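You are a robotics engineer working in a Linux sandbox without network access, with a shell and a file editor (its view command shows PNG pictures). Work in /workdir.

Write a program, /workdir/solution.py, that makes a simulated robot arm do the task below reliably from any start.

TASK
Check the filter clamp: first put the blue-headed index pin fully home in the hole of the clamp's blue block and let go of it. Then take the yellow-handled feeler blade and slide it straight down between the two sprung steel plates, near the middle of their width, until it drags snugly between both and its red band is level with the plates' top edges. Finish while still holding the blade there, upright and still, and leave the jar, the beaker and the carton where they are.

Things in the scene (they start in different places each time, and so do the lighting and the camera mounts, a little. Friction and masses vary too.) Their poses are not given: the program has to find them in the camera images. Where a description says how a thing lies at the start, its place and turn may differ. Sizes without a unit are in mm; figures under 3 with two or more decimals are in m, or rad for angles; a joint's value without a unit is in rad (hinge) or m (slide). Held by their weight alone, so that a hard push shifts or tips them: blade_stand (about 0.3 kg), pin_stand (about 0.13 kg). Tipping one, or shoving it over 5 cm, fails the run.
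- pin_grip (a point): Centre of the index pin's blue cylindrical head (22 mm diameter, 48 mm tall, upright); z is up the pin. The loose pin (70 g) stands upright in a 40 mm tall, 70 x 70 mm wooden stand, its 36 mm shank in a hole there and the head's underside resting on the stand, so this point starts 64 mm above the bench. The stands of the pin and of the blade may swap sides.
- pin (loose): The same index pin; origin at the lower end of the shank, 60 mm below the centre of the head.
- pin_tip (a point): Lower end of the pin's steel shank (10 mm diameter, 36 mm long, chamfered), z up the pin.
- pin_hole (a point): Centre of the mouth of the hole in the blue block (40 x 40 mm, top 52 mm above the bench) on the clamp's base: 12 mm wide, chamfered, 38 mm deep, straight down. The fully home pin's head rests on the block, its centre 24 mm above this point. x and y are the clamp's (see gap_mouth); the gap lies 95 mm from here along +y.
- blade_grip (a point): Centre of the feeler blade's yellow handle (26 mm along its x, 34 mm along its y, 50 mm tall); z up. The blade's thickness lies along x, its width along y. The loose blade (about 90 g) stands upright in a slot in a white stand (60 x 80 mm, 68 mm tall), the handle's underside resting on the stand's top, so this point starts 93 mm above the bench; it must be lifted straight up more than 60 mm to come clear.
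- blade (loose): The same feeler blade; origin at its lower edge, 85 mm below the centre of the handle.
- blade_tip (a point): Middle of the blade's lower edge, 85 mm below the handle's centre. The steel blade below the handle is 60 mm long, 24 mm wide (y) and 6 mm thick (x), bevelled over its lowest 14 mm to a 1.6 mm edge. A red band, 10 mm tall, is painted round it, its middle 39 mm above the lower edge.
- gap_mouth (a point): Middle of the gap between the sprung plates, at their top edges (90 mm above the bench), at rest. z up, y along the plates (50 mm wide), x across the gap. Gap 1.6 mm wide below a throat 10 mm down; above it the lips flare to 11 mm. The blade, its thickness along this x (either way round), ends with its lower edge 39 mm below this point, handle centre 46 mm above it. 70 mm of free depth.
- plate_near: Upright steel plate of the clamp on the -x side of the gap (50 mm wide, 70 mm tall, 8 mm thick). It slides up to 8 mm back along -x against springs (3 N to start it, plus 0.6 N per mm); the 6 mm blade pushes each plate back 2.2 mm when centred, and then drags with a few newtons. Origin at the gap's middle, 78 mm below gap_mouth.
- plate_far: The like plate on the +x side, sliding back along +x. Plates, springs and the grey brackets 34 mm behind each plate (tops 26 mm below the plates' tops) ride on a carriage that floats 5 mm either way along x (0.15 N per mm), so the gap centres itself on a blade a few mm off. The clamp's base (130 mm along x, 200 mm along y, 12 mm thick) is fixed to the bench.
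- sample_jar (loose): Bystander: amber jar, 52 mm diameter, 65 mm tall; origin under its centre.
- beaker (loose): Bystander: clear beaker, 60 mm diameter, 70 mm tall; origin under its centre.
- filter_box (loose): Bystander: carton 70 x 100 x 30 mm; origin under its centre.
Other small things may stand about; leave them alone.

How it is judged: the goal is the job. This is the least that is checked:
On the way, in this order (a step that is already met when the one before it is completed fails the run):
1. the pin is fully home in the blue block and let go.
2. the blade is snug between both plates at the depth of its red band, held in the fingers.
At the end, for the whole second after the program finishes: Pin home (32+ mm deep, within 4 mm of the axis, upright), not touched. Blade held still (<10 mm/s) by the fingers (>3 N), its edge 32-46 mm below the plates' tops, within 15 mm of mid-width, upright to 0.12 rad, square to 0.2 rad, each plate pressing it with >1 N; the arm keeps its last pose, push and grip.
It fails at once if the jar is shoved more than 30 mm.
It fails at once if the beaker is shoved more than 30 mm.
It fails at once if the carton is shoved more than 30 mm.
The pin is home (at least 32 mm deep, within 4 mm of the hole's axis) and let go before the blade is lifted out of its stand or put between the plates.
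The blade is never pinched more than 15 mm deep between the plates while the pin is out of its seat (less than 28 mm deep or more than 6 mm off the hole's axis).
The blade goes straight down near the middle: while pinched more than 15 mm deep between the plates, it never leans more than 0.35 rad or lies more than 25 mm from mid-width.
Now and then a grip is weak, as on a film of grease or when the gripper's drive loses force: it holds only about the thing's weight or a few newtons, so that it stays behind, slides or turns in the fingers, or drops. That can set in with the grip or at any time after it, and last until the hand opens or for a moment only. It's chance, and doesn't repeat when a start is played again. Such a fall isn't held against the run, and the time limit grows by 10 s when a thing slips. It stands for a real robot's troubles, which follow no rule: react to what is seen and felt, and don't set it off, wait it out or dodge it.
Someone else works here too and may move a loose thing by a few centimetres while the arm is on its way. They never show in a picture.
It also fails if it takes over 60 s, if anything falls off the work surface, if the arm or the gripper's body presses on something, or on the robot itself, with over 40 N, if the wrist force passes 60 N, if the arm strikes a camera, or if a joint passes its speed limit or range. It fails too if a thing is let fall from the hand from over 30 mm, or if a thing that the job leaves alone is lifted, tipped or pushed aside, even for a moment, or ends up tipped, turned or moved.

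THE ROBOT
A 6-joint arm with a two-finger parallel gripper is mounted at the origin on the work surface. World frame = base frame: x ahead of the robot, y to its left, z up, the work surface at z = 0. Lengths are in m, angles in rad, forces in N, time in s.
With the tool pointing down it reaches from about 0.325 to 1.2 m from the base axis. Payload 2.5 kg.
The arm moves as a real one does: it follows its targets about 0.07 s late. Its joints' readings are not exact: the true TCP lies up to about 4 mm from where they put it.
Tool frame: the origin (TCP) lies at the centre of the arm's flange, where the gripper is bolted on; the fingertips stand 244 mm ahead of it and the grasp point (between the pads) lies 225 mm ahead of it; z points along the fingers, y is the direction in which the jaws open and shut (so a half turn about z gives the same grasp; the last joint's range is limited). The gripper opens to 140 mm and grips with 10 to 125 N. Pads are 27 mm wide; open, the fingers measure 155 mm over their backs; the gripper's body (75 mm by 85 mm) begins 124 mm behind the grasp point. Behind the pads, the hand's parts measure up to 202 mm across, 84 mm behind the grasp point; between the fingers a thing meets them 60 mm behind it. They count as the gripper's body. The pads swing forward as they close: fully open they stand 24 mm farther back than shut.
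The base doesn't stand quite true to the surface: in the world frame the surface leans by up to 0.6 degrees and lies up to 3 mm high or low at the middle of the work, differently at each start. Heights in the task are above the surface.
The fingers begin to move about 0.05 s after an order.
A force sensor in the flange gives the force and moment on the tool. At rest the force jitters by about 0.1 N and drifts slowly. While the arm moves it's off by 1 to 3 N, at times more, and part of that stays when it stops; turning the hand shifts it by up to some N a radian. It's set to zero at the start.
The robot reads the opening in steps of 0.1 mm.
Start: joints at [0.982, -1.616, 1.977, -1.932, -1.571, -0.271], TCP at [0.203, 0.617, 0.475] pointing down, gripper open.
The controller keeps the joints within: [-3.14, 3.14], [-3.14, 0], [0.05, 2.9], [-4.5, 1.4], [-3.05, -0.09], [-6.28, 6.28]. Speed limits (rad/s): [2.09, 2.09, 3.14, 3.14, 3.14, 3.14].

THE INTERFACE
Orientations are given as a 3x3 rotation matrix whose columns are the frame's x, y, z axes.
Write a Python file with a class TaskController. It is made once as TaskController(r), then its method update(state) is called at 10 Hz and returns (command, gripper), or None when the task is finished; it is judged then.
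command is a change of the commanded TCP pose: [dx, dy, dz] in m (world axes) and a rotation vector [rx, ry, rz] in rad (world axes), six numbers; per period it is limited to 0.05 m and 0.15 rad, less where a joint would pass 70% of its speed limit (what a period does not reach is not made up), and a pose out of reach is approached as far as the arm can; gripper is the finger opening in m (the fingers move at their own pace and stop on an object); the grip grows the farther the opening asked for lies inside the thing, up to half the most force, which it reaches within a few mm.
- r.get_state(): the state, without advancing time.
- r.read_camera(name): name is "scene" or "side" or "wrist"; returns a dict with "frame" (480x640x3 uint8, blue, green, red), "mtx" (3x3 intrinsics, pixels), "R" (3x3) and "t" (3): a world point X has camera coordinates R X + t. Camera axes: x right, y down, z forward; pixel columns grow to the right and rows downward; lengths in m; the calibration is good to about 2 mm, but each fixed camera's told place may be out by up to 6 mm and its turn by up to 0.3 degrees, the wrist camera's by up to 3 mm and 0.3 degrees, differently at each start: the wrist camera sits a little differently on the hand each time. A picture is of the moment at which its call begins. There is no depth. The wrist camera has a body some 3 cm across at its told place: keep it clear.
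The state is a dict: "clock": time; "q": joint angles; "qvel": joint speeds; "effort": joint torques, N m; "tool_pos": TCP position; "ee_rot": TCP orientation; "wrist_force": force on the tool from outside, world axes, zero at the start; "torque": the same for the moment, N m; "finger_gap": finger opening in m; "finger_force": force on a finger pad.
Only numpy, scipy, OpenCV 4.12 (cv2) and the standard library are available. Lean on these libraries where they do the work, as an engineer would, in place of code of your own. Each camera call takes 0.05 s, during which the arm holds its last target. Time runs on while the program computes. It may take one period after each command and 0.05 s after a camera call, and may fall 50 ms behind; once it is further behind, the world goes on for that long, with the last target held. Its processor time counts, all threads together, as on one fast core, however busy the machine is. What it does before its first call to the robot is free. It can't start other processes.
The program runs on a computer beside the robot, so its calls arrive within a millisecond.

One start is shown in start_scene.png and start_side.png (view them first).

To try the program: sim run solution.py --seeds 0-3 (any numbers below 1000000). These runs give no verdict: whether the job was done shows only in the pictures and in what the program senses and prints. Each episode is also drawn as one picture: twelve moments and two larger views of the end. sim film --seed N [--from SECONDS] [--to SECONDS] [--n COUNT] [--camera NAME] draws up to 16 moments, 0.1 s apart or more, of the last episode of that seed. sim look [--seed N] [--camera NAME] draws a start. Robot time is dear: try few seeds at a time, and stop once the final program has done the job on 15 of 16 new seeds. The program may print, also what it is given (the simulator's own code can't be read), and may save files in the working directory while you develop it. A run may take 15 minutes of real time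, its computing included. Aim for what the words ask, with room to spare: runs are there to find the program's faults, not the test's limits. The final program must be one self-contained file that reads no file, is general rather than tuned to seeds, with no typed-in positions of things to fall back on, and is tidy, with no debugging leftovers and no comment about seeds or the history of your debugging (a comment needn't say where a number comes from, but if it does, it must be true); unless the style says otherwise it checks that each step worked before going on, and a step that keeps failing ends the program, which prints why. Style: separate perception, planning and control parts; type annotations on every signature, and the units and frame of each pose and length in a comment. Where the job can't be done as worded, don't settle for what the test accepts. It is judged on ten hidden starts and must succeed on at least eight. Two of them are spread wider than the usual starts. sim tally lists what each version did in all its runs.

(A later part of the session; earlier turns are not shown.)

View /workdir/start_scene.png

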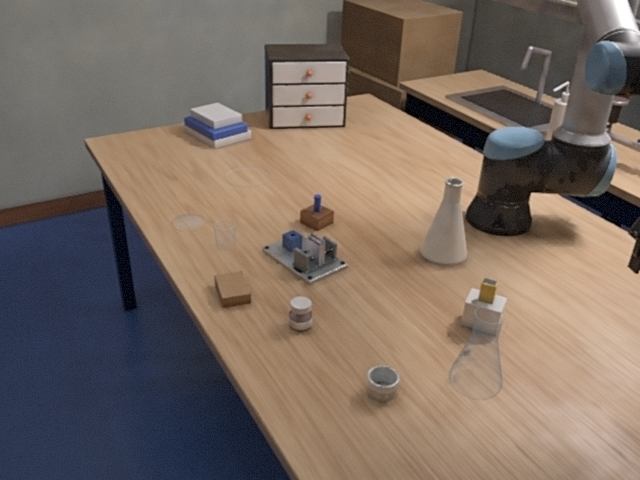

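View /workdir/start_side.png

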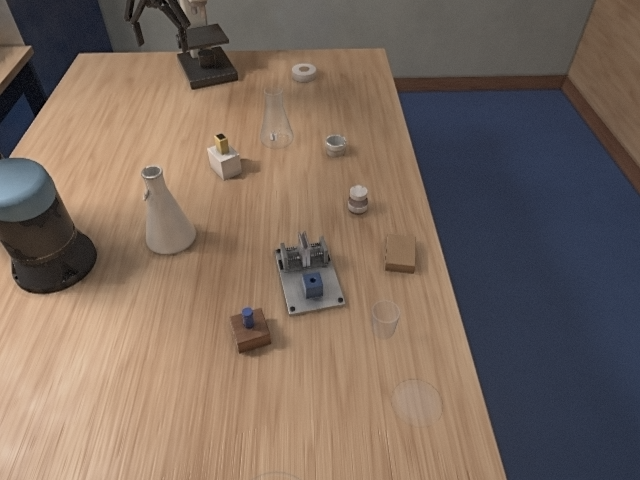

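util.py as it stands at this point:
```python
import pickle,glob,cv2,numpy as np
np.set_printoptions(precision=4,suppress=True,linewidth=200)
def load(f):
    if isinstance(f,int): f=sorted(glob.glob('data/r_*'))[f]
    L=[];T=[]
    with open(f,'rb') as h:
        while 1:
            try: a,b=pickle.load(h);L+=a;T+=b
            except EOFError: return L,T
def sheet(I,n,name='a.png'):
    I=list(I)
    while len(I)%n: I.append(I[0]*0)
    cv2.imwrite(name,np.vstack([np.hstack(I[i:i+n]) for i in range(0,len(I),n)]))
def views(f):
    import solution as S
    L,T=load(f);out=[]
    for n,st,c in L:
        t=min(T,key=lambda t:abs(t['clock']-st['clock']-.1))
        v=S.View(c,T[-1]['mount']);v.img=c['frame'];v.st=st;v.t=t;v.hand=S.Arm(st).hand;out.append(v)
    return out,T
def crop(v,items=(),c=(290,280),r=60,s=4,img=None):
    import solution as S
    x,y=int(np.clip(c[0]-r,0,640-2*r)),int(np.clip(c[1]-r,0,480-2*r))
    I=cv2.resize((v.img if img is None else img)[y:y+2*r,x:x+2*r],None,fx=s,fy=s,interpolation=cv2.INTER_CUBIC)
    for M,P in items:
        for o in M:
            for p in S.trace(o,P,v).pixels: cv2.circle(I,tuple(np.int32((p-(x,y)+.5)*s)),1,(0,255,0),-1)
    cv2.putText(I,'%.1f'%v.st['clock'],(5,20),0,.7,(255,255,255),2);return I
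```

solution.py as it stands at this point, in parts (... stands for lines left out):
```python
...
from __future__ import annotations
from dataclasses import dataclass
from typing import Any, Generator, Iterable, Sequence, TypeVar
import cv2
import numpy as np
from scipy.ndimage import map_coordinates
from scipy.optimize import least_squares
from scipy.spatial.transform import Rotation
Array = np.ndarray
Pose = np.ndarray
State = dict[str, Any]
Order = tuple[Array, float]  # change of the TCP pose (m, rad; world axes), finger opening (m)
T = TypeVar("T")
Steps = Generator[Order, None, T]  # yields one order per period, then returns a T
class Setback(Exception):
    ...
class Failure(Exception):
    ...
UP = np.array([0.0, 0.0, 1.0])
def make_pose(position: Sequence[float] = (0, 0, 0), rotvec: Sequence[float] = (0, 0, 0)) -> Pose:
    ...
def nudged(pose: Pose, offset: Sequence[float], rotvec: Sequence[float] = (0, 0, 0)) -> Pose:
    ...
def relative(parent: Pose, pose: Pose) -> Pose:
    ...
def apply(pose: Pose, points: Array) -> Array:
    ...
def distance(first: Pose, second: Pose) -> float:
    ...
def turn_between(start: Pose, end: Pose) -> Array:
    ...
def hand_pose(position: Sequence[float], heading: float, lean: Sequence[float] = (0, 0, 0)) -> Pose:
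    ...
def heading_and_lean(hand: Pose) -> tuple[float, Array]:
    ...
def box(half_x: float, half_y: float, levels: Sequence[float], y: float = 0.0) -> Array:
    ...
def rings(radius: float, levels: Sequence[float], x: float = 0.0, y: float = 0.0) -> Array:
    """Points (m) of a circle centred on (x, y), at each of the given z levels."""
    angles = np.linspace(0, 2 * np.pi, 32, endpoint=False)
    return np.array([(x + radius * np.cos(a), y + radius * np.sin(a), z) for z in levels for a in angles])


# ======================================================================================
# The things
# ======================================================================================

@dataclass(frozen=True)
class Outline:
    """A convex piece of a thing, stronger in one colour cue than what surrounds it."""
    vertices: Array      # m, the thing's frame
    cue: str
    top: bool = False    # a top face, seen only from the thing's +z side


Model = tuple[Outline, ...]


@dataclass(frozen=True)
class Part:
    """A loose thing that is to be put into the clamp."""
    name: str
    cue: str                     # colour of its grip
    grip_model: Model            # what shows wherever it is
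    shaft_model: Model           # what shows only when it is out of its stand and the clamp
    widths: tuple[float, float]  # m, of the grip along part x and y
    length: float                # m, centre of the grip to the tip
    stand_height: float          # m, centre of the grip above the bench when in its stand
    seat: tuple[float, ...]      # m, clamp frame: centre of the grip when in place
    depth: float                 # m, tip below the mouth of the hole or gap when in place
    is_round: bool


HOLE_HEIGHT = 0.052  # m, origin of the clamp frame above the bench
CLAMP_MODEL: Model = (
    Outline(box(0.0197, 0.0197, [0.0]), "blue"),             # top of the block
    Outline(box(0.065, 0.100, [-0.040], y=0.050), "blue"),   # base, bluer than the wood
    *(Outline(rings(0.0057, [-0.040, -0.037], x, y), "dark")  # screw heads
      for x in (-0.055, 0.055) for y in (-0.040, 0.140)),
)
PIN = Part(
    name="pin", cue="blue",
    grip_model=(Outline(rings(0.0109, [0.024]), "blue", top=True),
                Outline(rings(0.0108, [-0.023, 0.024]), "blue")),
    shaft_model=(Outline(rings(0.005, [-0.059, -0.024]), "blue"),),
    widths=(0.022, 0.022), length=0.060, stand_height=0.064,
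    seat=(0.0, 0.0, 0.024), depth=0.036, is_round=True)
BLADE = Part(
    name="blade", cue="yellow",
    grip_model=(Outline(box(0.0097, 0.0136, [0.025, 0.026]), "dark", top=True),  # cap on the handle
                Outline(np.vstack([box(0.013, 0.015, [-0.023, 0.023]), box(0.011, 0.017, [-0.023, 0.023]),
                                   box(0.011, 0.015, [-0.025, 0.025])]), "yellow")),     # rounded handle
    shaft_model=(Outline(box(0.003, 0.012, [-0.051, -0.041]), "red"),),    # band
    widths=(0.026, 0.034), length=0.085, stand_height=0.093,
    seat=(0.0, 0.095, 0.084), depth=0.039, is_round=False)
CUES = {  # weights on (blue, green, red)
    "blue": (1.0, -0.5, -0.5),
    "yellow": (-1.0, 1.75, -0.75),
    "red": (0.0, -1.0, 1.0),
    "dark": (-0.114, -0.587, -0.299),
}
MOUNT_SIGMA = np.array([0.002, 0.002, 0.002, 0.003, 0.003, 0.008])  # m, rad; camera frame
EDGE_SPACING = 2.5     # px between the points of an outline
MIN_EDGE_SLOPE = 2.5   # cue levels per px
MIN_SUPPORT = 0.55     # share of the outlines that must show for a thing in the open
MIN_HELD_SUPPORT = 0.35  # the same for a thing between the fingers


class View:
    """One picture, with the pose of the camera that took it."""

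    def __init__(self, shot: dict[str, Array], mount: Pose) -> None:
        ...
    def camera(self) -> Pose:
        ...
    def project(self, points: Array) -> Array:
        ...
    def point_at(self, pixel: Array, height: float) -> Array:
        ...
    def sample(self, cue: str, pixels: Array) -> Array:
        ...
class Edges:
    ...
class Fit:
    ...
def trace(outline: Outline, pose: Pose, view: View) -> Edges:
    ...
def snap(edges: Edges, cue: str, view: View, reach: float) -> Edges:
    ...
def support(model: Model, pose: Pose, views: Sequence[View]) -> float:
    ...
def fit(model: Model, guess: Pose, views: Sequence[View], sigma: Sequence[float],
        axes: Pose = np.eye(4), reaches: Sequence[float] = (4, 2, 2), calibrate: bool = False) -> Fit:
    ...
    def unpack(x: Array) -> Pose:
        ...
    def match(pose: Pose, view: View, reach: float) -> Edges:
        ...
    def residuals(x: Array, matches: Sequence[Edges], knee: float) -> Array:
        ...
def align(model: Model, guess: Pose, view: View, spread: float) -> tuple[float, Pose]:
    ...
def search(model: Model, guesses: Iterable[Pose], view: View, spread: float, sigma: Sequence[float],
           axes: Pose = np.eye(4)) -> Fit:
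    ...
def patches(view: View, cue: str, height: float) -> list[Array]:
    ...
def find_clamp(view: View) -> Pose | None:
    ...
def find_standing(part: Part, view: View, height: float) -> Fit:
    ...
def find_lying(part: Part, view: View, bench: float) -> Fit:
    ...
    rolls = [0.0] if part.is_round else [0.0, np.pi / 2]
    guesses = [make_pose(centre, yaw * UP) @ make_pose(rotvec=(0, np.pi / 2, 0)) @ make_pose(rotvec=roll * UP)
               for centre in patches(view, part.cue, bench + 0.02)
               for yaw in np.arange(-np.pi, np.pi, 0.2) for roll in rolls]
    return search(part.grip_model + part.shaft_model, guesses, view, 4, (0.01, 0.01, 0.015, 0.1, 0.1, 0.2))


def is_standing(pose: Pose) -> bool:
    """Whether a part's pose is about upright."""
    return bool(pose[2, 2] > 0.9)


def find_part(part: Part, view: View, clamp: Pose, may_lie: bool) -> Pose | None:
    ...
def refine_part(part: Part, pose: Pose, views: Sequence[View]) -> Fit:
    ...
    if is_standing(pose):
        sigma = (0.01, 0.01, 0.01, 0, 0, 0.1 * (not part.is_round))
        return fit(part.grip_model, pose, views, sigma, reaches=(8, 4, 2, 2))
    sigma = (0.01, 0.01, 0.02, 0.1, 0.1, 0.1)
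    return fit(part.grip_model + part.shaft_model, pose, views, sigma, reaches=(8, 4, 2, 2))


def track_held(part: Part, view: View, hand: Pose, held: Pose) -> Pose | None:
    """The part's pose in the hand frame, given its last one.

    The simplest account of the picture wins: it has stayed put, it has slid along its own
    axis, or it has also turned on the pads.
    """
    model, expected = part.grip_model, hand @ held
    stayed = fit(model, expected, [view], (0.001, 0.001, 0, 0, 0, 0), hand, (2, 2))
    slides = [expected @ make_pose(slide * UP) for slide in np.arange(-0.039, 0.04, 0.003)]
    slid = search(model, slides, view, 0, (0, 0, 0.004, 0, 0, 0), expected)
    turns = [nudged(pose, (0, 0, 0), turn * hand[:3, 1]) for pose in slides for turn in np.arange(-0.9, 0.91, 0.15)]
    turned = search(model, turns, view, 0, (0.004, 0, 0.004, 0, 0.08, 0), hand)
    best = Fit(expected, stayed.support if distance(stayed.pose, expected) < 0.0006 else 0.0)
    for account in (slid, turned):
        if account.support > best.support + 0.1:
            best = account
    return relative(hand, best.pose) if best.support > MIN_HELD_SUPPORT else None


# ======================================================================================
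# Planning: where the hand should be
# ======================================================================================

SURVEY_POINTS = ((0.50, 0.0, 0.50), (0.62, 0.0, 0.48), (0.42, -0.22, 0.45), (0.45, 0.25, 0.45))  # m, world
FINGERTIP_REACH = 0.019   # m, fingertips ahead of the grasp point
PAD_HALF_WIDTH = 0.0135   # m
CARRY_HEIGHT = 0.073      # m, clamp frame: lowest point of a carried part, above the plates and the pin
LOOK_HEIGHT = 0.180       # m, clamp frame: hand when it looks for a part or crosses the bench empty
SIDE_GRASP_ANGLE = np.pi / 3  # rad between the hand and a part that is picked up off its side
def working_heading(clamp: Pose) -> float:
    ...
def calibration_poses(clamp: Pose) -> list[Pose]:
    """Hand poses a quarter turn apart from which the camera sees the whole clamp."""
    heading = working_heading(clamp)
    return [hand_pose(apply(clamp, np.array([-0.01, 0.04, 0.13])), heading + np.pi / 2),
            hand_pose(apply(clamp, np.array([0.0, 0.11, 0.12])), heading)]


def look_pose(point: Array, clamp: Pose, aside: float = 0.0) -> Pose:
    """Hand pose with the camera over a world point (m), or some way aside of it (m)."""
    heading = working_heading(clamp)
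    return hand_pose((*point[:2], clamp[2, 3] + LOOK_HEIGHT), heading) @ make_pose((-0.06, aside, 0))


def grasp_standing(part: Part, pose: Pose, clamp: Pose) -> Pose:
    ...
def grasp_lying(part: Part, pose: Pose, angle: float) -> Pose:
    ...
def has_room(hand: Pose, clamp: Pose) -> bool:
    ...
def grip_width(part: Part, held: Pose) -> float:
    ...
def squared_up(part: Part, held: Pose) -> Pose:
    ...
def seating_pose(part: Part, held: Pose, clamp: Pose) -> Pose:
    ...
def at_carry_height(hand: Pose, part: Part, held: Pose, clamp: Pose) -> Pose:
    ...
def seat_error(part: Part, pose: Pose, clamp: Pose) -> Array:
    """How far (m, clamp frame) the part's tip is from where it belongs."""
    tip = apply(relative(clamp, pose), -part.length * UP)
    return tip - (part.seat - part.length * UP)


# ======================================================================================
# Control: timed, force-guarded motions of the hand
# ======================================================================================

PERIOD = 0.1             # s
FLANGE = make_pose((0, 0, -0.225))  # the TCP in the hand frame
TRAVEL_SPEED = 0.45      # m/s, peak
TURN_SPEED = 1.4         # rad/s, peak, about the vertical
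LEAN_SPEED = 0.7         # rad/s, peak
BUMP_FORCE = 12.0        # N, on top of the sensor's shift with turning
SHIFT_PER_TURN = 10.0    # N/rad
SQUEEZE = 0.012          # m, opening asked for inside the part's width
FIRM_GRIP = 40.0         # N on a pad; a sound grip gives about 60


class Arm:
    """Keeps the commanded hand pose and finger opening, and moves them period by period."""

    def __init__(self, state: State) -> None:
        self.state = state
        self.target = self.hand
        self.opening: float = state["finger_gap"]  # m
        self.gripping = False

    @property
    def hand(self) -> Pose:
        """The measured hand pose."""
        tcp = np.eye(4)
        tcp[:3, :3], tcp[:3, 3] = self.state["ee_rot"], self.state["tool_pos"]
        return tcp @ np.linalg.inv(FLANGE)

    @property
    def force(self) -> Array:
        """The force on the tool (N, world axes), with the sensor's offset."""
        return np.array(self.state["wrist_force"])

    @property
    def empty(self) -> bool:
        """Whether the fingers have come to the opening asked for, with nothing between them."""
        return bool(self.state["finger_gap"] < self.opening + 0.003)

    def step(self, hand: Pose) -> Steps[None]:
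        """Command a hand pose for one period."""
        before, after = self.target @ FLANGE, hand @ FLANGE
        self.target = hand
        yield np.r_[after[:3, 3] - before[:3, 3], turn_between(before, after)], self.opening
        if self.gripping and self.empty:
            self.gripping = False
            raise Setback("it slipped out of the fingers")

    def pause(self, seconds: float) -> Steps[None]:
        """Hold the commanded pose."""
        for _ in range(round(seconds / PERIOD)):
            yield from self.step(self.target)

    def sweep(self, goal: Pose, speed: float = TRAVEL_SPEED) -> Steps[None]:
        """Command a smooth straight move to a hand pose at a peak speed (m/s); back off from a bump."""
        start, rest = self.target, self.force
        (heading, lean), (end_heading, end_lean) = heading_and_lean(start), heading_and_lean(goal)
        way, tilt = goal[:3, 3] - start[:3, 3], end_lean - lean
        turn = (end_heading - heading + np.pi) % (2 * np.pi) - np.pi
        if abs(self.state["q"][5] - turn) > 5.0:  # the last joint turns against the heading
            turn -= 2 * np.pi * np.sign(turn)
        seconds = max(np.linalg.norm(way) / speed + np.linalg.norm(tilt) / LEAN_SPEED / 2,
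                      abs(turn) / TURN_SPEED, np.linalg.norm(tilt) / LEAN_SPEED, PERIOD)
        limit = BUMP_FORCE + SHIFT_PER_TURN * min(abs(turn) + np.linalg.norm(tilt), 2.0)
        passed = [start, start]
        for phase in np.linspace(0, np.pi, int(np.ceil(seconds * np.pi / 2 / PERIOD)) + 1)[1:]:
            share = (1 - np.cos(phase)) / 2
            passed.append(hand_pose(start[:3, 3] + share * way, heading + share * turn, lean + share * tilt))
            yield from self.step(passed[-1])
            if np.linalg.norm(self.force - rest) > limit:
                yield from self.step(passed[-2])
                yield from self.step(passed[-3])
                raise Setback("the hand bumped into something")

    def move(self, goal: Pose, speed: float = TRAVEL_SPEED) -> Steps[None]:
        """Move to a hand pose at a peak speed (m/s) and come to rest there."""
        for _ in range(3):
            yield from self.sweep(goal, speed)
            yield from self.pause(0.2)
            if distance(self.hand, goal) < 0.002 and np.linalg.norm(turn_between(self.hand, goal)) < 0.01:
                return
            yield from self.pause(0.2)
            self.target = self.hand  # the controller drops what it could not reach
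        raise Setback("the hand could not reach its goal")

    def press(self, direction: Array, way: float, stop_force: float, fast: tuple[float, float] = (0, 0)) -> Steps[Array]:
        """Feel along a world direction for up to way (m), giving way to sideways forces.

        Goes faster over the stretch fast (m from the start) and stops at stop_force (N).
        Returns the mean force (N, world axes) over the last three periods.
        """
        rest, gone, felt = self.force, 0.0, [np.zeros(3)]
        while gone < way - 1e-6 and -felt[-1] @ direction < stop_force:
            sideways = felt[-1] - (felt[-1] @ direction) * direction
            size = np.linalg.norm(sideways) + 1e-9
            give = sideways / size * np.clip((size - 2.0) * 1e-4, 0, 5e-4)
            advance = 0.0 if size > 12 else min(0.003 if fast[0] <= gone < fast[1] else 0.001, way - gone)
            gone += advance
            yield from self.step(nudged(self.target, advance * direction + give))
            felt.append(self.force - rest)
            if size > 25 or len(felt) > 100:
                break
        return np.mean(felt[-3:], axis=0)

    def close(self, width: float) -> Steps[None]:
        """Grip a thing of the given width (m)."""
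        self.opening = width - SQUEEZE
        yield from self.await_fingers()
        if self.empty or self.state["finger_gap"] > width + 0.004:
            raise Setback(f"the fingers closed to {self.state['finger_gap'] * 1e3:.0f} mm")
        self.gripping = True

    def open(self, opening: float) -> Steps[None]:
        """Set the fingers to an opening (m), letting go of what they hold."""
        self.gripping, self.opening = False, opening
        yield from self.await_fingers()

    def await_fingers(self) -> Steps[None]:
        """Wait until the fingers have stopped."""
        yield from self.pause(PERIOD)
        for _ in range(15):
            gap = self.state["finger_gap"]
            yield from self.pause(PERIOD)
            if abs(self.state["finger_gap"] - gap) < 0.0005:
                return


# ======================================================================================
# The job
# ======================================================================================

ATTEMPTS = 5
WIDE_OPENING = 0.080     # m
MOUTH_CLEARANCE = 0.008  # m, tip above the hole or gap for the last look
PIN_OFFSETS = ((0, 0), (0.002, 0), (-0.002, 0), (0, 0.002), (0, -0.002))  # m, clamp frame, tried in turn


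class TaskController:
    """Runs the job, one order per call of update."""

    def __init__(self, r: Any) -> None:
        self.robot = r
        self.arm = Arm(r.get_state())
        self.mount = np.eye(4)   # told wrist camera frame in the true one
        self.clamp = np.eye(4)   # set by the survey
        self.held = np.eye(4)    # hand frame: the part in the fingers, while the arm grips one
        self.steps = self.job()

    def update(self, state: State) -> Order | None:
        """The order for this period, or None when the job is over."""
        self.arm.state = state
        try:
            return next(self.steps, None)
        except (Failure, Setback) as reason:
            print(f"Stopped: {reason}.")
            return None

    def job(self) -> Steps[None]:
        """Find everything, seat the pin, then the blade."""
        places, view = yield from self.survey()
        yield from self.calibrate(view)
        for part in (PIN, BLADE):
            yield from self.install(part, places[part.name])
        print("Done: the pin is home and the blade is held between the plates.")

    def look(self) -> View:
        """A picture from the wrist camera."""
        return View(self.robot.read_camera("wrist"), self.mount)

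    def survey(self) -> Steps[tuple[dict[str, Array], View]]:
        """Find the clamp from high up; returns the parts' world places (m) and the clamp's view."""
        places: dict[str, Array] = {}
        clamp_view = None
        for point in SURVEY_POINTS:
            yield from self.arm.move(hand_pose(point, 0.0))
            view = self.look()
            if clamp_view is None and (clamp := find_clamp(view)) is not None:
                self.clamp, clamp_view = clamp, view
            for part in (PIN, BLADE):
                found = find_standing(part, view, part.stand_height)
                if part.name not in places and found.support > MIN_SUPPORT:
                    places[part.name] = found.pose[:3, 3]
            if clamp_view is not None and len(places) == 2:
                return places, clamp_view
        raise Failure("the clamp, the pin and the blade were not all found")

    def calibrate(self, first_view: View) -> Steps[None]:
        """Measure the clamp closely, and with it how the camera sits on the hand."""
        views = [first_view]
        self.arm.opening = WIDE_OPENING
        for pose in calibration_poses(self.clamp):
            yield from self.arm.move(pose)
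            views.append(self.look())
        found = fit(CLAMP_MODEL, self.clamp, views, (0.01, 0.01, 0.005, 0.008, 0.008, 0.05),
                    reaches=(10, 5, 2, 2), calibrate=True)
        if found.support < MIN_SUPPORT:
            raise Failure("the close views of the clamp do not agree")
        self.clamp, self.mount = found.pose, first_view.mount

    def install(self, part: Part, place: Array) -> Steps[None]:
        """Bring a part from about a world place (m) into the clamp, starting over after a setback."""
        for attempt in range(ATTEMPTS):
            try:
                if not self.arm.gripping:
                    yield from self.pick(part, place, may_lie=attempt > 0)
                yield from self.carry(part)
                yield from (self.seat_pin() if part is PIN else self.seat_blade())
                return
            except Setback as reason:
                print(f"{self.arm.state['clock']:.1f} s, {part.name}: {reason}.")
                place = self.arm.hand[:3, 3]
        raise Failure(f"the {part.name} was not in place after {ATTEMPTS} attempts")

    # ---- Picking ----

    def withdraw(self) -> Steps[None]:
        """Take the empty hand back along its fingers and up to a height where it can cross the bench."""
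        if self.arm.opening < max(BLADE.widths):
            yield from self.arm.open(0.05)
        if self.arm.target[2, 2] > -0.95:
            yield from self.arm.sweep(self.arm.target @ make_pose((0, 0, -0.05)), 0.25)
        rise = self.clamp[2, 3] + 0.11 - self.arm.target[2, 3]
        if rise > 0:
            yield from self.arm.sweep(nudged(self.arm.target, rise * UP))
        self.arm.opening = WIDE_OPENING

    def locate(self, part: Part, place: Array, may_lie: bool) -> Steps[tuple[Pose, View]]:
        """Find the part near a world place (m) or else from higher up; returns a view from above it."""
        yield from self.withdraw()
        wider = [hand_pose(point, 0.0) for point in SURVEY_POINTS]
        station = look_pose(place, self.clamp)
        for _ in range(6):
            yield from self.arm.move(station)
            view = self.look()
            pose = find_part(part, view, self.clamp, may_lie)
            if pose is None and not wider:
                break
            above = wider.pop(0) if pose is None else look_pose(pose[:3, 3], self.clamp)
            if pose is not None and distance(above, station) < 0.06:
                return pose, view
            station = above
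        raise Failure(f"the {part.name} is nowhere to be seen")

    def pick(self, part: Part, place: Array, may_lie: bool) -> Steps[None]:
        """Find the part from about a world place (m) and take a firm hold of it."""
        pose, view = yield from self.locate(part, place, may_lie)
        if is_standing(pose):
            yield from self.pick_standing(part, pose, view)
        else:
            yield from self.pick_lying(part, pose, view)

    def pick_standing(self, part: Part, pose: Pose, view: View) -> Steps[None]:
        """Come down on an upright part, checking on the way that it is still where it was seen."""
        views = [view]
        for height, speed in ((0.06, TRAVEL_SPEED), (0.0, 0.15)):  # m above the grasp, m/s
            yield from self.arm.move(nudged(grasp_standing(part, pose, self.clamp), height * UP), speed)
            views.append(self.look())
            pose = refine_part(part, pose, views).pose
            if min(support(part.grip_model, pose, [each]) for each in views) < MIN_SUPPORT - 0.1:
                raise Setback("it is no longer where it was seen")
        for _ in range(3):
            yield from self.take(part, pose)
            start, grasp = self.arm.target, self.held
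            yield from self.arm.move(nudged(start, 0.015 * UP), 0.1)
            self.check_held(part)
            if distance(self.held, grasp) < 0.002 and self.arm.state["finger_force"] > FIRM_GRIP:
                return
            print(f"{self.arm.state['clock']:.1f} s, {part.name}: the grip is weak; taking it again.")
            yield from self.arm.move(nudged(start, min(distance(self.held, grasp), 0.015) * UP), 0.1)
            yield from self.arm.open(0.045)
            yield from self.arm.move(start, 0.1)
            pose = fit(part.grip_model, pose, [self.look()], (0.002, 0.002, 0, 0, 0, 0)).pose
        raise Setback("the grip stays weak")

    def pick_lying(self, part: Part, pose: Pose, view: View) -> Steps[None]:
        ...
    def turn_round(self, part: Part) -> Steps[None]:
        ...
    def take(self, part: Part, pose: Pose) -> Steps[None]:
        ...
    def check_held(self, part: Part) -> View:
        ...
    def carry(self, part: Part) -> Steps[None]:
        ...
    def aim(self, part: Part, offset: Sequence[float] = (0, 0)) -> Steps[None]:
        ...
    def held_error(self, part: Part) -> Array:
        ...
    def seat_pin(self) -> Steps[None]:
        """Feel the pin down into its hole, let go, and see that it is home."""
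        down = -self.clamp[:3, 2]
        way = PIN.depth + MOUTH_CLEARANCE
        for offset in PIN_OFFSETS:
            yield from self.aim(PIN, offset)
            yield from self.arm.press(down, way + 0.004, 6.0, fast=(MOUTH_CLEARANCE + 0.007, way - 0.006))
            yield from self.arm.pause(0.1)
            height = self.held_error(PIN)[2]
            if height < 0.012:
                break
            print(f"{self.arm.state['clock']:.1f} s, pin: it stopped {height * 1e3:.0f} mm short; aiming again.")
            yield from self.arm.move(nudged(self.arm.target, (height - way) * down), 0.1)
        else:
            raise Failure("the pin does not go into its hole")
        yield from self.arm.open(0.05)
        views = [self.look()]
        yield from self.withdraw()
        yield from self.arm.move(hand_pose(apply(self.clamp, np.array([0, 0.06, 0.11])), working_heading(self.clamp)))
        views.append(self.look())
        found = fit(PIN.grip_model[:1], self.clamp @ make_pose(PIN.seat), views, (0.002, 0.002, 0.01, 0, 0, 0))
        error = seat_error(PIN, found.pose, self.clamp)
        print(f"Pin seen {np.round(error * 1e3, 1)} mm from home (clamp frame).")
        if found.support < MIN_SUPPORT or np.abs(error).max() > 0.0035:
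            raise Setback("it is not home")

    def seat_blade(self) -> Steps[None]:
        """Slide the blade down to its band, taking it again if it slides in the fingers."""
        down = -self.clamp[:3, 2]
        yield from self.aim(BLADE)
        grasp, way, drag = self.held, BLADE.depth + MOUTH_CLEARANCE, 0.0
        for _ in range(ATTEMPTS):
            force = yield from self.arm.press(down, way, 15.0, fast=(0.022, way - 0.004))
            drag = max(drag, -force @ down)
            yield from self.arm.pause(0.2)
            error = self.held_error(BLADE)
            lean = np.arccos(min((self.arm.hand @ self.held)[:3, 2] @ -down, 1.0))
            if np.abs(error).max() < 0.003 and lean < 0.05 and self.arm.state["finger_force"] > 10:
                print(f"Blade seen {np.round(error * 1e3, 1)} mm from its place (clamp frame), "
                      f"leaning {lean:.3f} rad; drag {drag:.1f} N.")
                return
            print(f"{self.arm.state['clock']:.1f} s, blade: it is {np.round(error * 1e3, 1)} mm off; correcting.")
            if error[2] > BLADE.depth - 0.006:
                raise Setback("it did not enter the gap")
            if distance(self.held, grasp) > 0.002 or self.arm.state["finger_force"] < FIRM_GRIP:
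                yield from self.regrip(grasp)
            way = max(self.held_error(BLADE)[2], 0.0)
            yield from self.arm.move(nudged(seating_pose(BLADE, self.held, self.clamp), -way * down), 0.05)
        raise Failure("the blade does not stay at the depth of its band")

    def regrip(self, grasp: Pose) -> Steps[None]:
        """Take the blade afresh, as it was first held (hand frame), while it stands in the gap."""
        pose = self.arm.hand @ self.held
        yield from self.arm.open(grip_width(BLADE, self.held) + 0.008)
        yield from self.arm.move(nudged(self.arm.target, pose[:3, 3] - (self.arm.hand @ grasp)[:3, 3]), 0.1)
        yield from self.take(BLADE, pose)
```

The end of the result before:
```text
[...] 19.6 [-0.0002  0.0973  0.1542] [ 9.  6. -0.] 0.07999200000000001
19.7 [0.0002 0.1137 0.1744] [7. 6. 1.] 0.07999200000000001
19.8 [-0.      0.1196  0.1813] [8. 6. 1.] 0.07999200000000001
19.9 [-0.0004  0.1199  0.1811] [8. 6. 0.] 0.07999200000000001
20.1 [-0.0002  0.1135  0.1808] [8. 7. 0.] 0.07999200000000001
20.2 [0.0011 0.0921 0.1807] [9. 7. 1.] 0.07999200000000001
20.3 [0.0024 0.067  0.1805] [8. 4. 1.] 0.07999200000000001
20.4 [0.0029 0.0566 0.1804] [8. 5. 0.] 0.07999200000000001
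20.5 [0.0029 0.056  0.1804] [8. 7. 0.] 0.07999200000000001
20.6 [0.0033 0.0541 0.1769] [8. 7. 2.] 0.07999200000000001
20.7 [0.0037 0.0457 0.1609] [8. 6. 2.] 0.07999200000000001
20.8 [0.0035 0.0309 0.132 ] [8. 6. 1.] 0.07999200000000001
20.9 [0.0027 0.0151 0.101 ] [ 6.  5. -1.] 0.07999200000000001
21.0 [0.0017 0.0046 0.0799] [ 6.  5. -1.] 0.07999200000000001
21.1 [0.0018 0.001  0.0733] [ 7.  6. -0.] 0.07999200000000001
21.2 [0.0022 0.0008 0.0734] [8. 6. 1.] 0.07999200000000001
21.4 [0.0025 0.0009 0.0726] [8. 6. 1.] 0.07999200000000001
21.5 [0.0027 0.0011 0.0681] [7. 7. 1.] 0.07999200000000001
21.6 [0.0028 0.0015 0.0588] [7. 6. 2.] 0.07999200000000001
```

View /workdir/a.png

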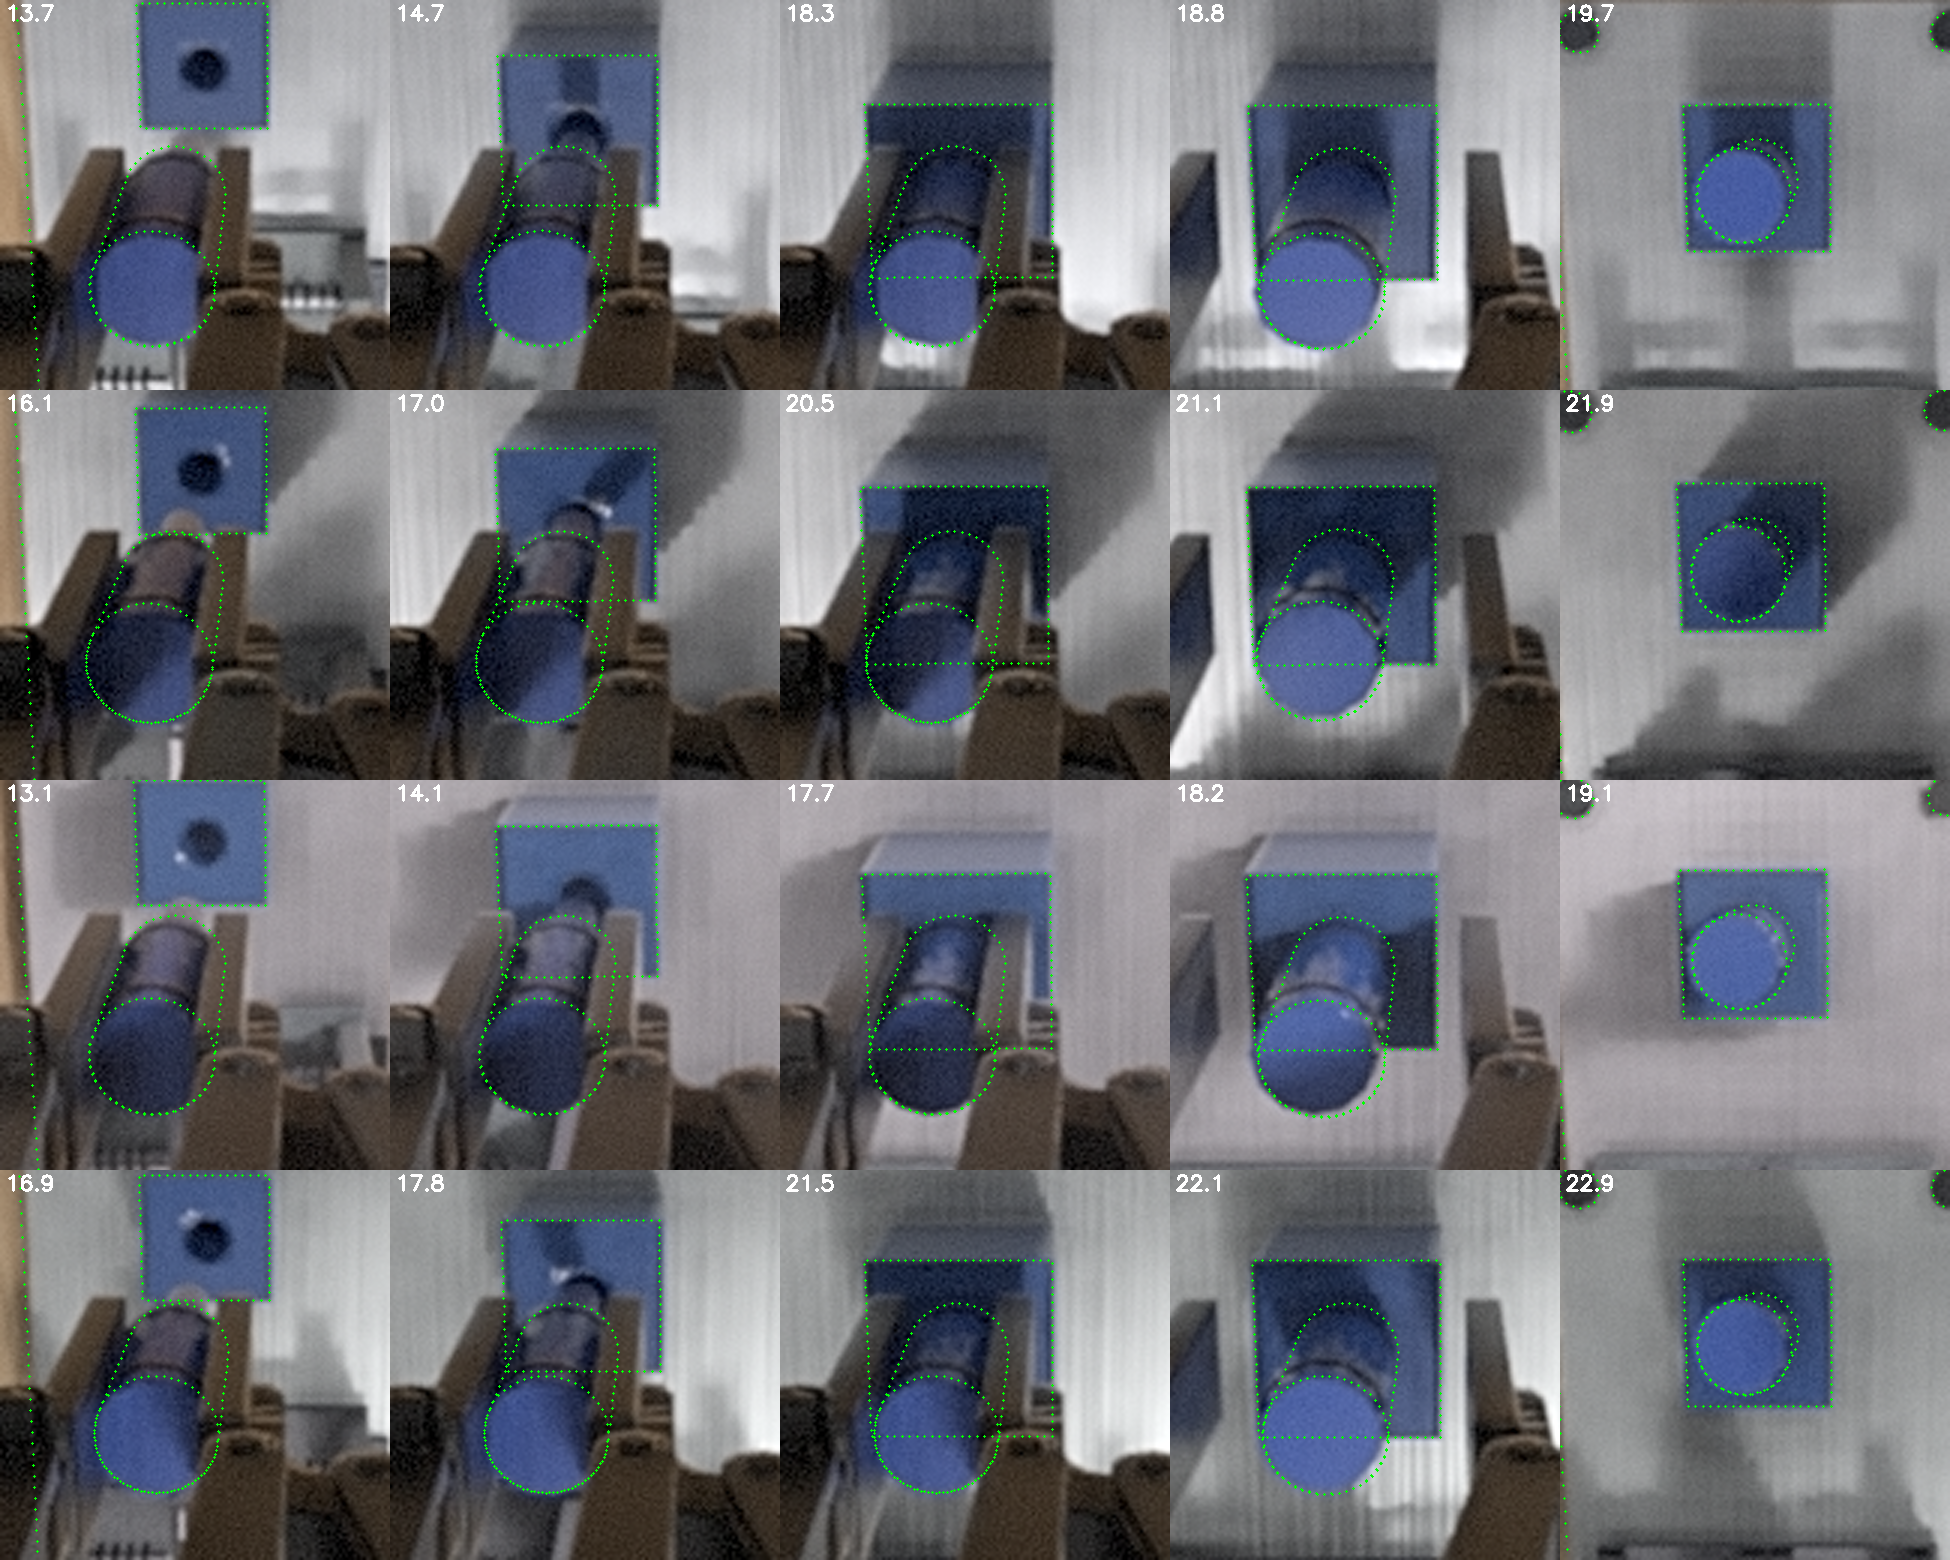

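```bash
cd /workdir; python3 - <<'E'
s=open('/workdir/solution.py').read()
def rep(a,b):
    global s
    assert s.count(a)==1,(s.count(a),a); s=s.replace(a,b)
def between(a,b,new):
    global s
    i=s.index(a);j=s.index(b,i);s=s[:i]+new+s[j:]
rep("rings(0.0109, [0.024])","rings(0.0107, [0.024])")
between('def is_standing','def track_held','''def find_in_clamp(part: Part, view: View, clamp: Pose) -> Fit:
    """The likeliest pose of the part upright in its hole or gap, at any depth."""
    guesses = [clamp @ make_pose(part.seat + rise * UP) for rise in np.arange(0, part.depth - 0.005, 0.004)]
    sigma = (0.001, 0.001, 0.002, 0, 0, 0) if part.is_round else (0.003, 0.008, 0.004, 0.05, 0.02, 0.02)
    return search(part.grip_model[:1], guesses, view, 2 if part.is_round else 12, sigma, clamp)


def is_standing(pose: Pose) -> bool:
    """Whether a part's pose is about upright."""
    return bool(pose[2, 2] > 0.9)


def is_in_clamp(part: Part, pose: Pose, clamp: Pose) -> bool:
    """Whether a part stands over its place in the clamp."""
    return is_standing(pose) and bool(np.linalg.norm(relative(clamp, pose)[:2, 3] - part.seat[:2]) < 0.025)


def find_part(part: Part, view: View, clamp: Pose, anywhere: bool) -> Pose | None:
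    """The part's pose in its stand or, with anywhere, also in the clamp or on its side."""
    bench = clamp[2, 3] - HOLE_HEIGHT
    standing = find_standing(part, view, bench + part.stand_height)
    fits = [] if is_in_clamp(part, standing.pose, clamp) else [standing]
    if anywhere:
        fits += [find_in_clamp(part, view, clamp), find_lying(part, view, bench)]
    found = max(fits, key=lambda result: result.support, default=Fit(np.eye(4), 0.0))
    return found.pose if found.support > MIN_SUPPORT else None


def refine_part(part: Part, pose: Pose, views: Sequence[View]) -> Fit:
    """A part's pose from several views of it at rest."""
    if is_standing(pose):
        sigma = (0.01, 0.01, 0.003, 0, 0, 0.1 * (not part.is_round))
        return fit(part.grip_model, pose, views, sigma, reaches=(8, 4, 2, 2))
    sigma = (0.01, 0.01, 0.02, 0.1, 0.1, 0.1)
    return fit(part.grip_model + part.shaft_model, pose, views, sigma, reaches=(8, 4, 2, 2))


def measure_seated_pin(views: Sequence[View], clamp: Pose) -> Fit:
    """The pose of the pin in its hole, from views that are first registered on the clamp."""
    for view in views:
        seen = fit(CLAMP_MODEL, clamp, [view], (0.003, 0.003, 0, 0, 0, 0.01)).pose
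        view.told = view.told @ seen @ np.linalg.inv(clamp)
    guess = find_in_clamp(PIN, views[0], clamp).pose
    return fit(PIN.grip_model[:1], guess, views, (0.001, 0.001, 0.003, 0, 0, 0))


''')
between('def track_held','# =====','''def track_held(part: Part, view: View, hand: Pose, held: Pose) -> Pose | None:
    """The part's pose in the hand frame, given its last one.

    It is taken to have slid along its own axis, if at all, unless a clear turn on the pads
    accounts much better for the picture.
    """
    model, expected = part.grip_model, hand @ held
    slides = [expected @ make_pose(slide * UP) for slide in np.arange(-0.039, 0.04, 0.003)]
    best = search(model, slides, view, 0, (0, 0, 0.004, 0, 0, 0), expected)
    stayed = Fit(expected, support(model, expected, [view]))
    if distance(best.pose, expected) < 0.001 or best.support < stayed.support + 0.05:
        best = Fit(expected, max(best.support, stayed.support))
    turns = [nudged(pose, (0, 0, 0), turn * hand[:3, 1])
             for pose in slides[1::2] for turn in np.arange(-0.9, 0.91, 0.1)]
    turned = search(model, turns, view, 0, (0.002, 0, 0.004, 0, 0.08, 0), hand)
    if turned.support > best.support + 0.15 and np.linalg.norm(turn_between(expected, turned.pose)) > part.least_turn:
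        best = turned
    return relative(hand, best.pose) if best.support > MIN_HELD_SUPPORT else None


''')
rep("    is_round: bool\n","    least_turn: float            # rad, smallest turn on the pads that the camera can tell\n    is_round: bool\n")
rep("depth=0.036, is_round","depth=0.036, least_turn=0.09, is_round")
rep("depth=0.039, is_round","depth=0.039, least_turn=0.04, is_round")
rep("MIN_HELD_SUPPORT = 0.35 ","MIN_HELD_SUPPORT = 0.25 ")
open('/workdir/solution.py','w').write(s)
E
cat > t10.py <<'E'
from util import *
from solution import *
for k in(2,3,4,5):
    V,T=views(k);print('run',k)
    H=None
    for v in V:
        if v.t['gripping'] and v.st['finger_gap']<.03:
            part=PIN if v.st['finger_gap']<.022 else BLADE
            if H is None: H=v.t['held']
            H2=track_held(part,v,v.hand,H)
            print(' ',part.name,round(v.st['clock'],1),None if H2 is None else ((H2-H)[:3,3]*1e3).round(1),None if H2 is None else H2[0,2].round(3),round(support(part.grip_model,v.hand@H,[v]),2))
        else: H=None
    j=[i for i,v in enumerate(V) if abs(v.st['finger_gap']-.05)<.002][0];C=V[j].t['clamp']
    F=measure_seated_pin(V[j:j+2],C);print(' seated',seat_error(PIN,F.pose,C)*1e3,F.support)
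    for v in V[j+1:j+3]:
      print([(relative(C,F.pose)[:3,3],round(F.support,2)) for F in(find_standing(PIN,v,C[2,3]+.012),find_in_clamp(PIN,v,C),find_lying(PIN,v,C[2,3]-.052))])
    if k in(2,5): print(np.array([t['wrist_force'][2] for t in T[-42:]]).round(1))
E
python3 t10.py
```

```text
run 2
  pin 10.4 [0. 0. 0.] 0.0 0.45
  pin 11.0 [-0. -0.  0.] 0.0 0.5
  pin 11.9 [ 0. -0.  0.] 0.0 0.47
  pin 13.7 [0. 0. 0.] 0.0 0.44
  pin 14.7 [0. 0. 0.] 0.0 0.46
  pin 18.3 [-0.  0.  0.] 0.0 0.46
  blade 22.8 [0. 0. 0.] -0.0 0.73
  blade 23.3 [-0. -0.  0.] -0.0 0.76
  blade 24.3 [0. 0. 0.] -0.0 0.76
  blade 25.8 [ 0. -0. -0.] -0.0 0.78
  blade 26.4 [-0.  0.  0.] -0.0 0.76
  blade 30.5 [0. 0. 0.] -0.0 0.77
 seated [ 1.0682  0.7407 -1.1743] 0.8552631578947368
[(array([0.0038, 0.0031, 0.0127]), 0.62), (array([0.0009, 0.0001, 0.032 ]), 0.88), (array([ 0.2489,  0.3423, -0.0311]), 0.4)]
[(array([0.004 , 0.0081, 0.013 ]), 0.68), (array([-0.0002,  0.0003,  0.0246]), 1.0), (array([ 0.2994,  0.1248, -0.0297]), 0.35)]
[-2.2 -2.4 -1.2 -1.6 -1.1 -1.  -1.2 -1.4 -1.5 -0.9 -0.9 -0.9 -0.8 -0.4 -0.8 -1.1 -0.9 -1.  -0.4 -0.5 -0.6 -0.8 -1.  -0.5 -0.3  0.1  1.4  1.4  2.   1.5  2.2  2.3  2.3  1.2  0.1  0.5  0.6  0.8  1.
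  1.4  1.2  0.6]
run 3
  pin 10.4 [ 0. -0.  0.] 0.0 0.4
  pin 10.9 [0. 0. 0.] 0.0 0.42
  pin 12.7 [0. 0. 0.] -0.0 0.37
  pin 13.2 [-0. -0.  0.] -0.0 0.38
  pin 14.2 [ 0.  0. -0.] -0.0 0.43
  pin 16.1 [-0.  0.  0.] -0.0 0.38
  pin 17.0 [ 0.  0. -0.] -0.0 0.33
  pin 20.5 [ 0. -0.  0.] -0.0 0.34
  pin 44.5 [0. 0. 0.] -0.0 0.33
  pin 45.1 [ 0.  0. -0.] -0.0 0.33
  pin 46.0 [0. 0. 0.] -0.0 0.41
  pin 46.6 [-0.  0.  0.] -0.0 0.41
  pin 47.6 [0. 0. 0.] -0.0 0.35
  pin 48.6 [0. 0. 0.] -0.0 0.35
  pin 49.5 [-0.  0.  0.] -0.0 0.35
  pin 50.4 [-0.  0.  0.] -0.0 0.34
  pin 51.4 [0. 0. 0.] -0.0 0.36
  pin 52.3 [-0.  0.  0.] -0.0 0.36
  pin 53.3 [0. 0. 0.] -0.0 0.28
  pin 54.1 [ 0.  0. -0.] -0.0 0.31
 seated [ 0.8968  0.7208 -3.4328] 0.7003222341568206
[(array([0.0039, 0.0039, 0.0149]), 0.49), (array([-0.0009, -0.0007,  0.0516]), 0.58), (array([ 0.0059,  0.0037, -0.0273]), 0.13)]
[(array([ 0.0031, -0.0042,  0.0102]), 0.48), (array([0.0004, 0.002 , 0.0521]), 0.67), (array([-0.001 , -0.0017, -0.0206]), 0.22)]
run 4
  pin 10.0 [ 0.  0. -0.] 0.0 0.49
  pin 10.6 [0. 0. 0.] 0.0 0.51
  pin 11.6 [ 0. -0.  0.] 0.0 0.44
  pin 13.1 [0. 0. 0.] 0.0 0.34
  pin 14.1 [0. 0. 0.] 0.0 0.32
  pin 17.7 [0. 0. 0.] 0.0 0.39
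 seated [ 1.6372  0.3495 -2.5792] 0.8729860365198712
[(array([0.0027, 0.0011, 0.0149]), 0.71), (array([0.0017, 0.0002, 0.0234]), 0.87), (array([ 0.3164,  0.2437, -0.0267]), 0.42)]
[(array([ 0.0043, -0.0031,  0.0136]), 0.57), (array([0.0013, 0.0003, 0.0396]), 0.83), (array([ 0.2915,  0.4442, -0.0321]), 0.3)]
run 5
  pin 14.3 [0. 0. 0.] -0.0 0.49
  pin 14.8 [-0. -0.  0.] -0.0 0.49
  pin 15.8 [0. 0. 0.] -0.0 0.51
  pin 16.9 [0. 0. 0.] -0.0 0.48
  pin 17.8 [-0.  0. -0.] -0.0 0.48
  pin 21.5 [-0.  0.  0.] -0.0 0.51
  blade 26.4 [ 0.  0. -0.] 0.0 0.76
  blade 27.0 [ 0.  0. -0.] 0.0 0.75
  blade 28.0 [ 0. -0. -0.] 0.0 0.73
  blade 29.1 [0. 0. 0.] 0.0 0.76
  blade 29.8 [ 0. -0.  0.] 0.0 0.79
  blade 33.9 [-0. -0.  0.] 0.0 0.78
 seated [ 0.9118 -0.2355 -1.2966] 0.881578947368421
[(array([0.0041, 0.0022, 0.0114]), 0.55), (array([ 0.0015, -0.0005,  0.0232]), 0.79), (array([ 0.0025, -0.0021, -0.0191]), 0.21)]
[(array([-0.5178,  0.0113, -0.0496]), 0.0), (array([0.   , 0.   , 0.024]), 0.0), (array([-0.5178,  0.0113, -0.0496]), 0.0)]
[-1.1 -0.8  0.   0.2 -0.3  0.  -0.1 -0.   0.2 -0.2 -0.7 -0.5 -1.1 -0.5 -0.5  0.2 -0.3 -1.  -0.6 -0.4 -0.7 -0.5 -0.3 -0.4 -0.2 -0.1  1.4  2.3  2.3  2.4  1.3  1.7  2.6  0.9  0.5  1.4  0.7  0.4  0.8
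  0.8  1.   0.8]
```

```bash
cd /workdir; cat > ed.py <<'E'
s=open('/workdir/solution.py').read()
def rep(a,b):
    global s
    assert s.count(a)==1,(s.count(a),a); s=s.replace(a,b); open('/workdir/solution.py','w').write(s)
def between(a,b,new):
    global s
    assert s.count(a)==1,(s.count(a),a)
    i=s.index(a);j=s.index(b,i);s=s[:i]+new+s[j:]; open('/workdir/solution.py','w').write(s)
E
python3 - <<'E'
from ed import *
between('def find_in_clamp','def is_standing','''def find_in_clamp(part: Part, view: View, clamp: Pose) -> Fit:
    """The likeliest pose of the part left in the clamp: the pin drops home, the blade may stick higher."""
    top = part.grip_model[:1]
    if part is PIN:
        return fit(top, clamp @ make_pose(part.seat), [view], (0.001, 0.001, 0.001, 0, 0, 0))
    guesses = [clamp @ make_pose(part.seat + rise * UP) for rise in np.arange(0, part.depth - 0.005, 0.004)]
    return search(top, guesses, view, 12, (0.003, 0.008, 0.004, 0.05, 0.02, 0.02), clamp)


''')
rep('''    guess = find_in_clamp(PIN, views[0], clamp).pose
    return fit(PIN.grip_model[:1], guess, views, (0.001, 0.001, 0.003, 0, 0, 0))''','''    return fit(PIN.grip_model[:1], clamp @ make_pose(PIN.seat), views, (0.001, 0.001, 0.003, 0, 0, 0))''')
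rep('''def look_pose(''','''def inspection_poses(clamp: Pose) -> list[Pose]:
    """Hand poses from which the camera sees the seated pin aslant and from above."""
    return [hand_pose(apply(clamp, np.array([0.0, y, 0.11])), working_heading(clamp)) for y in (-0.03, 0.08)]


def look_pose(''')
between('    def install(','    # ---- Picking','''    def install(self, part: Part, place: Array) -> Steps[None]:
        """Bring a part from about a world place (m) into the clamp, starting over after a setback."""
        for attempt in range(ATTEMPTS):
            try:
                if not self.arm.gripping:
                    pose, view = yield from self.locate(part, place, anywhere=attempt > 0)
                    if part is PIN and is_in_clamp(PIN, pose, self.clamp) and (yield from self.pin_is_home()):
                        return
                    yield from (self.pick_standing if is_standing(pose) else self.pick_lying)(part, pose, view)
                yield from self.carry(part)
                yield from (self.seat_pin if part is PIN else self.seat_blade)()
                return
            except Setback as reason:
                self.report(part, str(reason))
                place = self.arm.hand[:3, 3]
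        raise Failure(f"the {part.name} was not in place after {ATTEMPTS} attempts")

''')
rep('''    def look(self)''','''    def report(self, part: Part, news: str) -> None:
        """Print how a part is getting on."""
        print(f"{self.arm.state['clock']:.1f} s, {part.name}: {news}.")

    def look(self)''')
rep("place: Array, may_lie: bool) -> Steps[tuple","place: Array, anywhere: bool) -> Steps[tuple")
rep("self.clamp, may_lie)","self.clamp, anywhere)")
between('    def pick(self','    def pick_standing','')
rep('''print(f"{self.arm.state['clock']:.1f} s, {part.name}: the grip is weak; taking it again.")''','''self.report(part, "the grip is weak; taking it again")''')
rep('''print(f"{self.arm.state['clock']:.1f} s, pin: it stopped {height * 1e3:.0f} mm short; aiming again.")''','''self.report(PIN, f"it stopped {height * 1e3:.0f} mm short; aiming again")''')
between('''        yield from self.arm.open(0.05)
        views =''','    def regrip','''        yield from self.arm.open(0.05)
        if not (yield from self.pin_is_home()):
            raise Setback("it is not home")

    def pin_is_home(self) -> Steps[bool]:
        """Stand back and look whether the pin's head is down on the block."""
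        yield from self.withdraw()
        views = []
        for pose in inspection_poses(self.clamp):
            yield from self.arm.move(pose)
            views.append(self.look())
        found = measure_seated_pin(views, self.clamp)
        error = seat_error(PIN, found.pose, self.clamp)
        self.report(PIN, f"let go, and seen {np.round(error * 1e3, 1)} mm from home")
        return bool(found.support > MIN_SUPPORT - 0.1 and error[2] < 0.003 and np.linalg.norm(error[:2]) < 0.004)

    def seat_blade(self) -> Steps[None]:
        """Slide the blade down to its band, taking it again if it slides in the fingers."""
        down = -self.clamp[:3, 2]
        yield from self.aim(BLADE)
        grasp, way, drag = self.held, BLADE.depth + MOUTH_CLEARANCE, 0.0  # hand frame; m; N
        for _ in range(ATTEMPTS):
            drag = max(drag, (yield from self.arm.press(down, way, 15.0, fast=(0.028, way - 0.004))))
            yield from self.arm.pause(0.2)
            error = self.held_error(BLADE)
            lean = np.arccos(min((self.arm.hand @ self.held)[:3, 2] @ -down, 1.0))
            self.report(BLADE, f"seen {np.round(error * 1e3, 1)} mm from its place, "
                               f"leaning {lean:.2f} rad, after dragging with {drag:.1f} N")
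            if np.abs(error).max() < 0.003 and lean < 0.05 and self.arm.state["finger_force"] > 10:
                if drag < MIN_DRAG:
                    raise Setback("the plates did not drag on it")
                return
            if error[2] > BLADE.depth - 0.006:
                raise Setback("it did not enter the gap")
            if distance(self.held, grasp) > 0.002 or self.arm.state["finger_force"] < FIRM_GRIP:
                yield from self.regrip(grasp)
            way = max(self.held_error(BLADE)[2], 0.0)
            yield from self.arm.move(nudged(seating_pose(BLADE, self.held, self.clamp), -way * down), 0.05)
        raise Failure("the blade does not stay at the depth of its band")

''')
rep("WIDE_OPENING = 0.080 ","MIN_DRAG = 1.0           # N, felt along the blade as it goes in\nWIDE_OPENING = 0.080 ")
rep("= (0, 0)) -> Steps[Array]:","= (0, 0)) -> Steps[float]:")
rep("Returns the mean force (N, world axes) over the last three periods.","Returns the most resistance (N) that was felt over three periods together.")
rep("return np.mean(felt[-3:], axis=0)","return float(np.convolve(-np.array(felt) @ direction, np.ones(3) / 3).max())")
E
cat > drop.py <<'E'

_R=TaskController
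class TaskController(_R):
    """test only: opens the fingers once per listed part, part of the way through the carry"""
    def __init__(s,r): _R.__init__(s,r); s.todo=dict(DROP); s.k=0; s.p0=None
    def update(s,st):
        c=_R.update(s,st); a=s.c.arm
        if c is None: return c
        if not a.gripping: s.p0=None
        else:
            part=PIN if a.opening<.011 else BLADE
            if s.p0 is None: s.p0=a.hand[:2,3]
            g=apply(s.c.clamp,np.array(part.seat))[:2]
            if part.name in s.todo and np.linalg.norm(a.hand[:2,3]-s.p0)>s.todo[part.name]*np.linalg.norm(g-s.p0):
                del s.todo[part.name]; s.k=2; s.o=a.opening+.02; print('  [test drop]',part.name,round(st['clock'],1))
        if s.k: s.k-=1; return c[0],s.o
        return c
E
mk(){ (cat solution.py rec.py; echo "DROP=$2"; cat drop.py) > $1; }; mk dp.py "{'pin':.15}"; mk db.py "{'blade':.15}"; sim run dp.py --seeds 3; sim run db.py --seeds 4
```

```text
seed 3: ran (29.55 s, 0.75 s of it while the program computed)
  peaks (forces smoothed over 0.04 s; joint_speed as a share of its limit): {'wrist_N': 16.57, 'joint_speed': 0.47}
  printed:
    data/r_1799218115555055904.pkl
      [held 10.9] [0.2 0.1 2.9] -> [0.2 0.1 2.9] pitch 0.0 sup 0.37 F 61
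      [test drop] pin 12.5
    12.9 s, pin: it slipped out of the fingers.
      [held 20.9] [2.9 0.4 9.9] -> [ 4.7  0.4 13.4] pitch 0.785 sup 0.7 F 61
    26.9 s, pin: it stopped 35 mm short; aiming again.
    27.4 s, pin: the hand bumped into something.
    27.6 s, pin: the hand bumped into something.
    27.9 s, pin: the hand bumped into something.
    28.2 s, pin: the hand bumped into something.
    Stopped: the pin was not in place after 5 attempts.
      [weak] 12.6 12.9 4 0.0
seed 3 drawn, picture: /workdir/pics/film_11_3.png
1 run
seed 4: stopped at 30.85 s: the force at the wrist passed 60 N (30.85 s, 0.82 s of it while the program computed)
  peaks (forces smoothed over 0.04 s; joint_speed as a share of its limit): {'wrist_N': 65.44, 'joint_speed': 0.47}
  printed:
    data/r_1799218148402494260.pkl
      [held 13.0] [0.4 0.3 2.5] -> [0.4 0.3 2.5] pitch 0.0 sup 0.32 F 61
      [held 13.9] [0.4 0.3 2.5] -> [0.4 0.3 2.5] pitch 0.0 sup 0.31 F 61
      [held 17.5] [0.4 0.3 2.5] -> [0.4 0.3 2.5] pitch 0.0 sup 0.33 F 63
    19.3 s, pin: let go, and seen [ 1.5 -0.  -1.5] mm from home.
      [test drop] blade 24.6
    25.0 s, blade: it slipped out of the fingers.
seed 4 drawn, picture: /workdir/pics/film_12_4.png
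1 run
```

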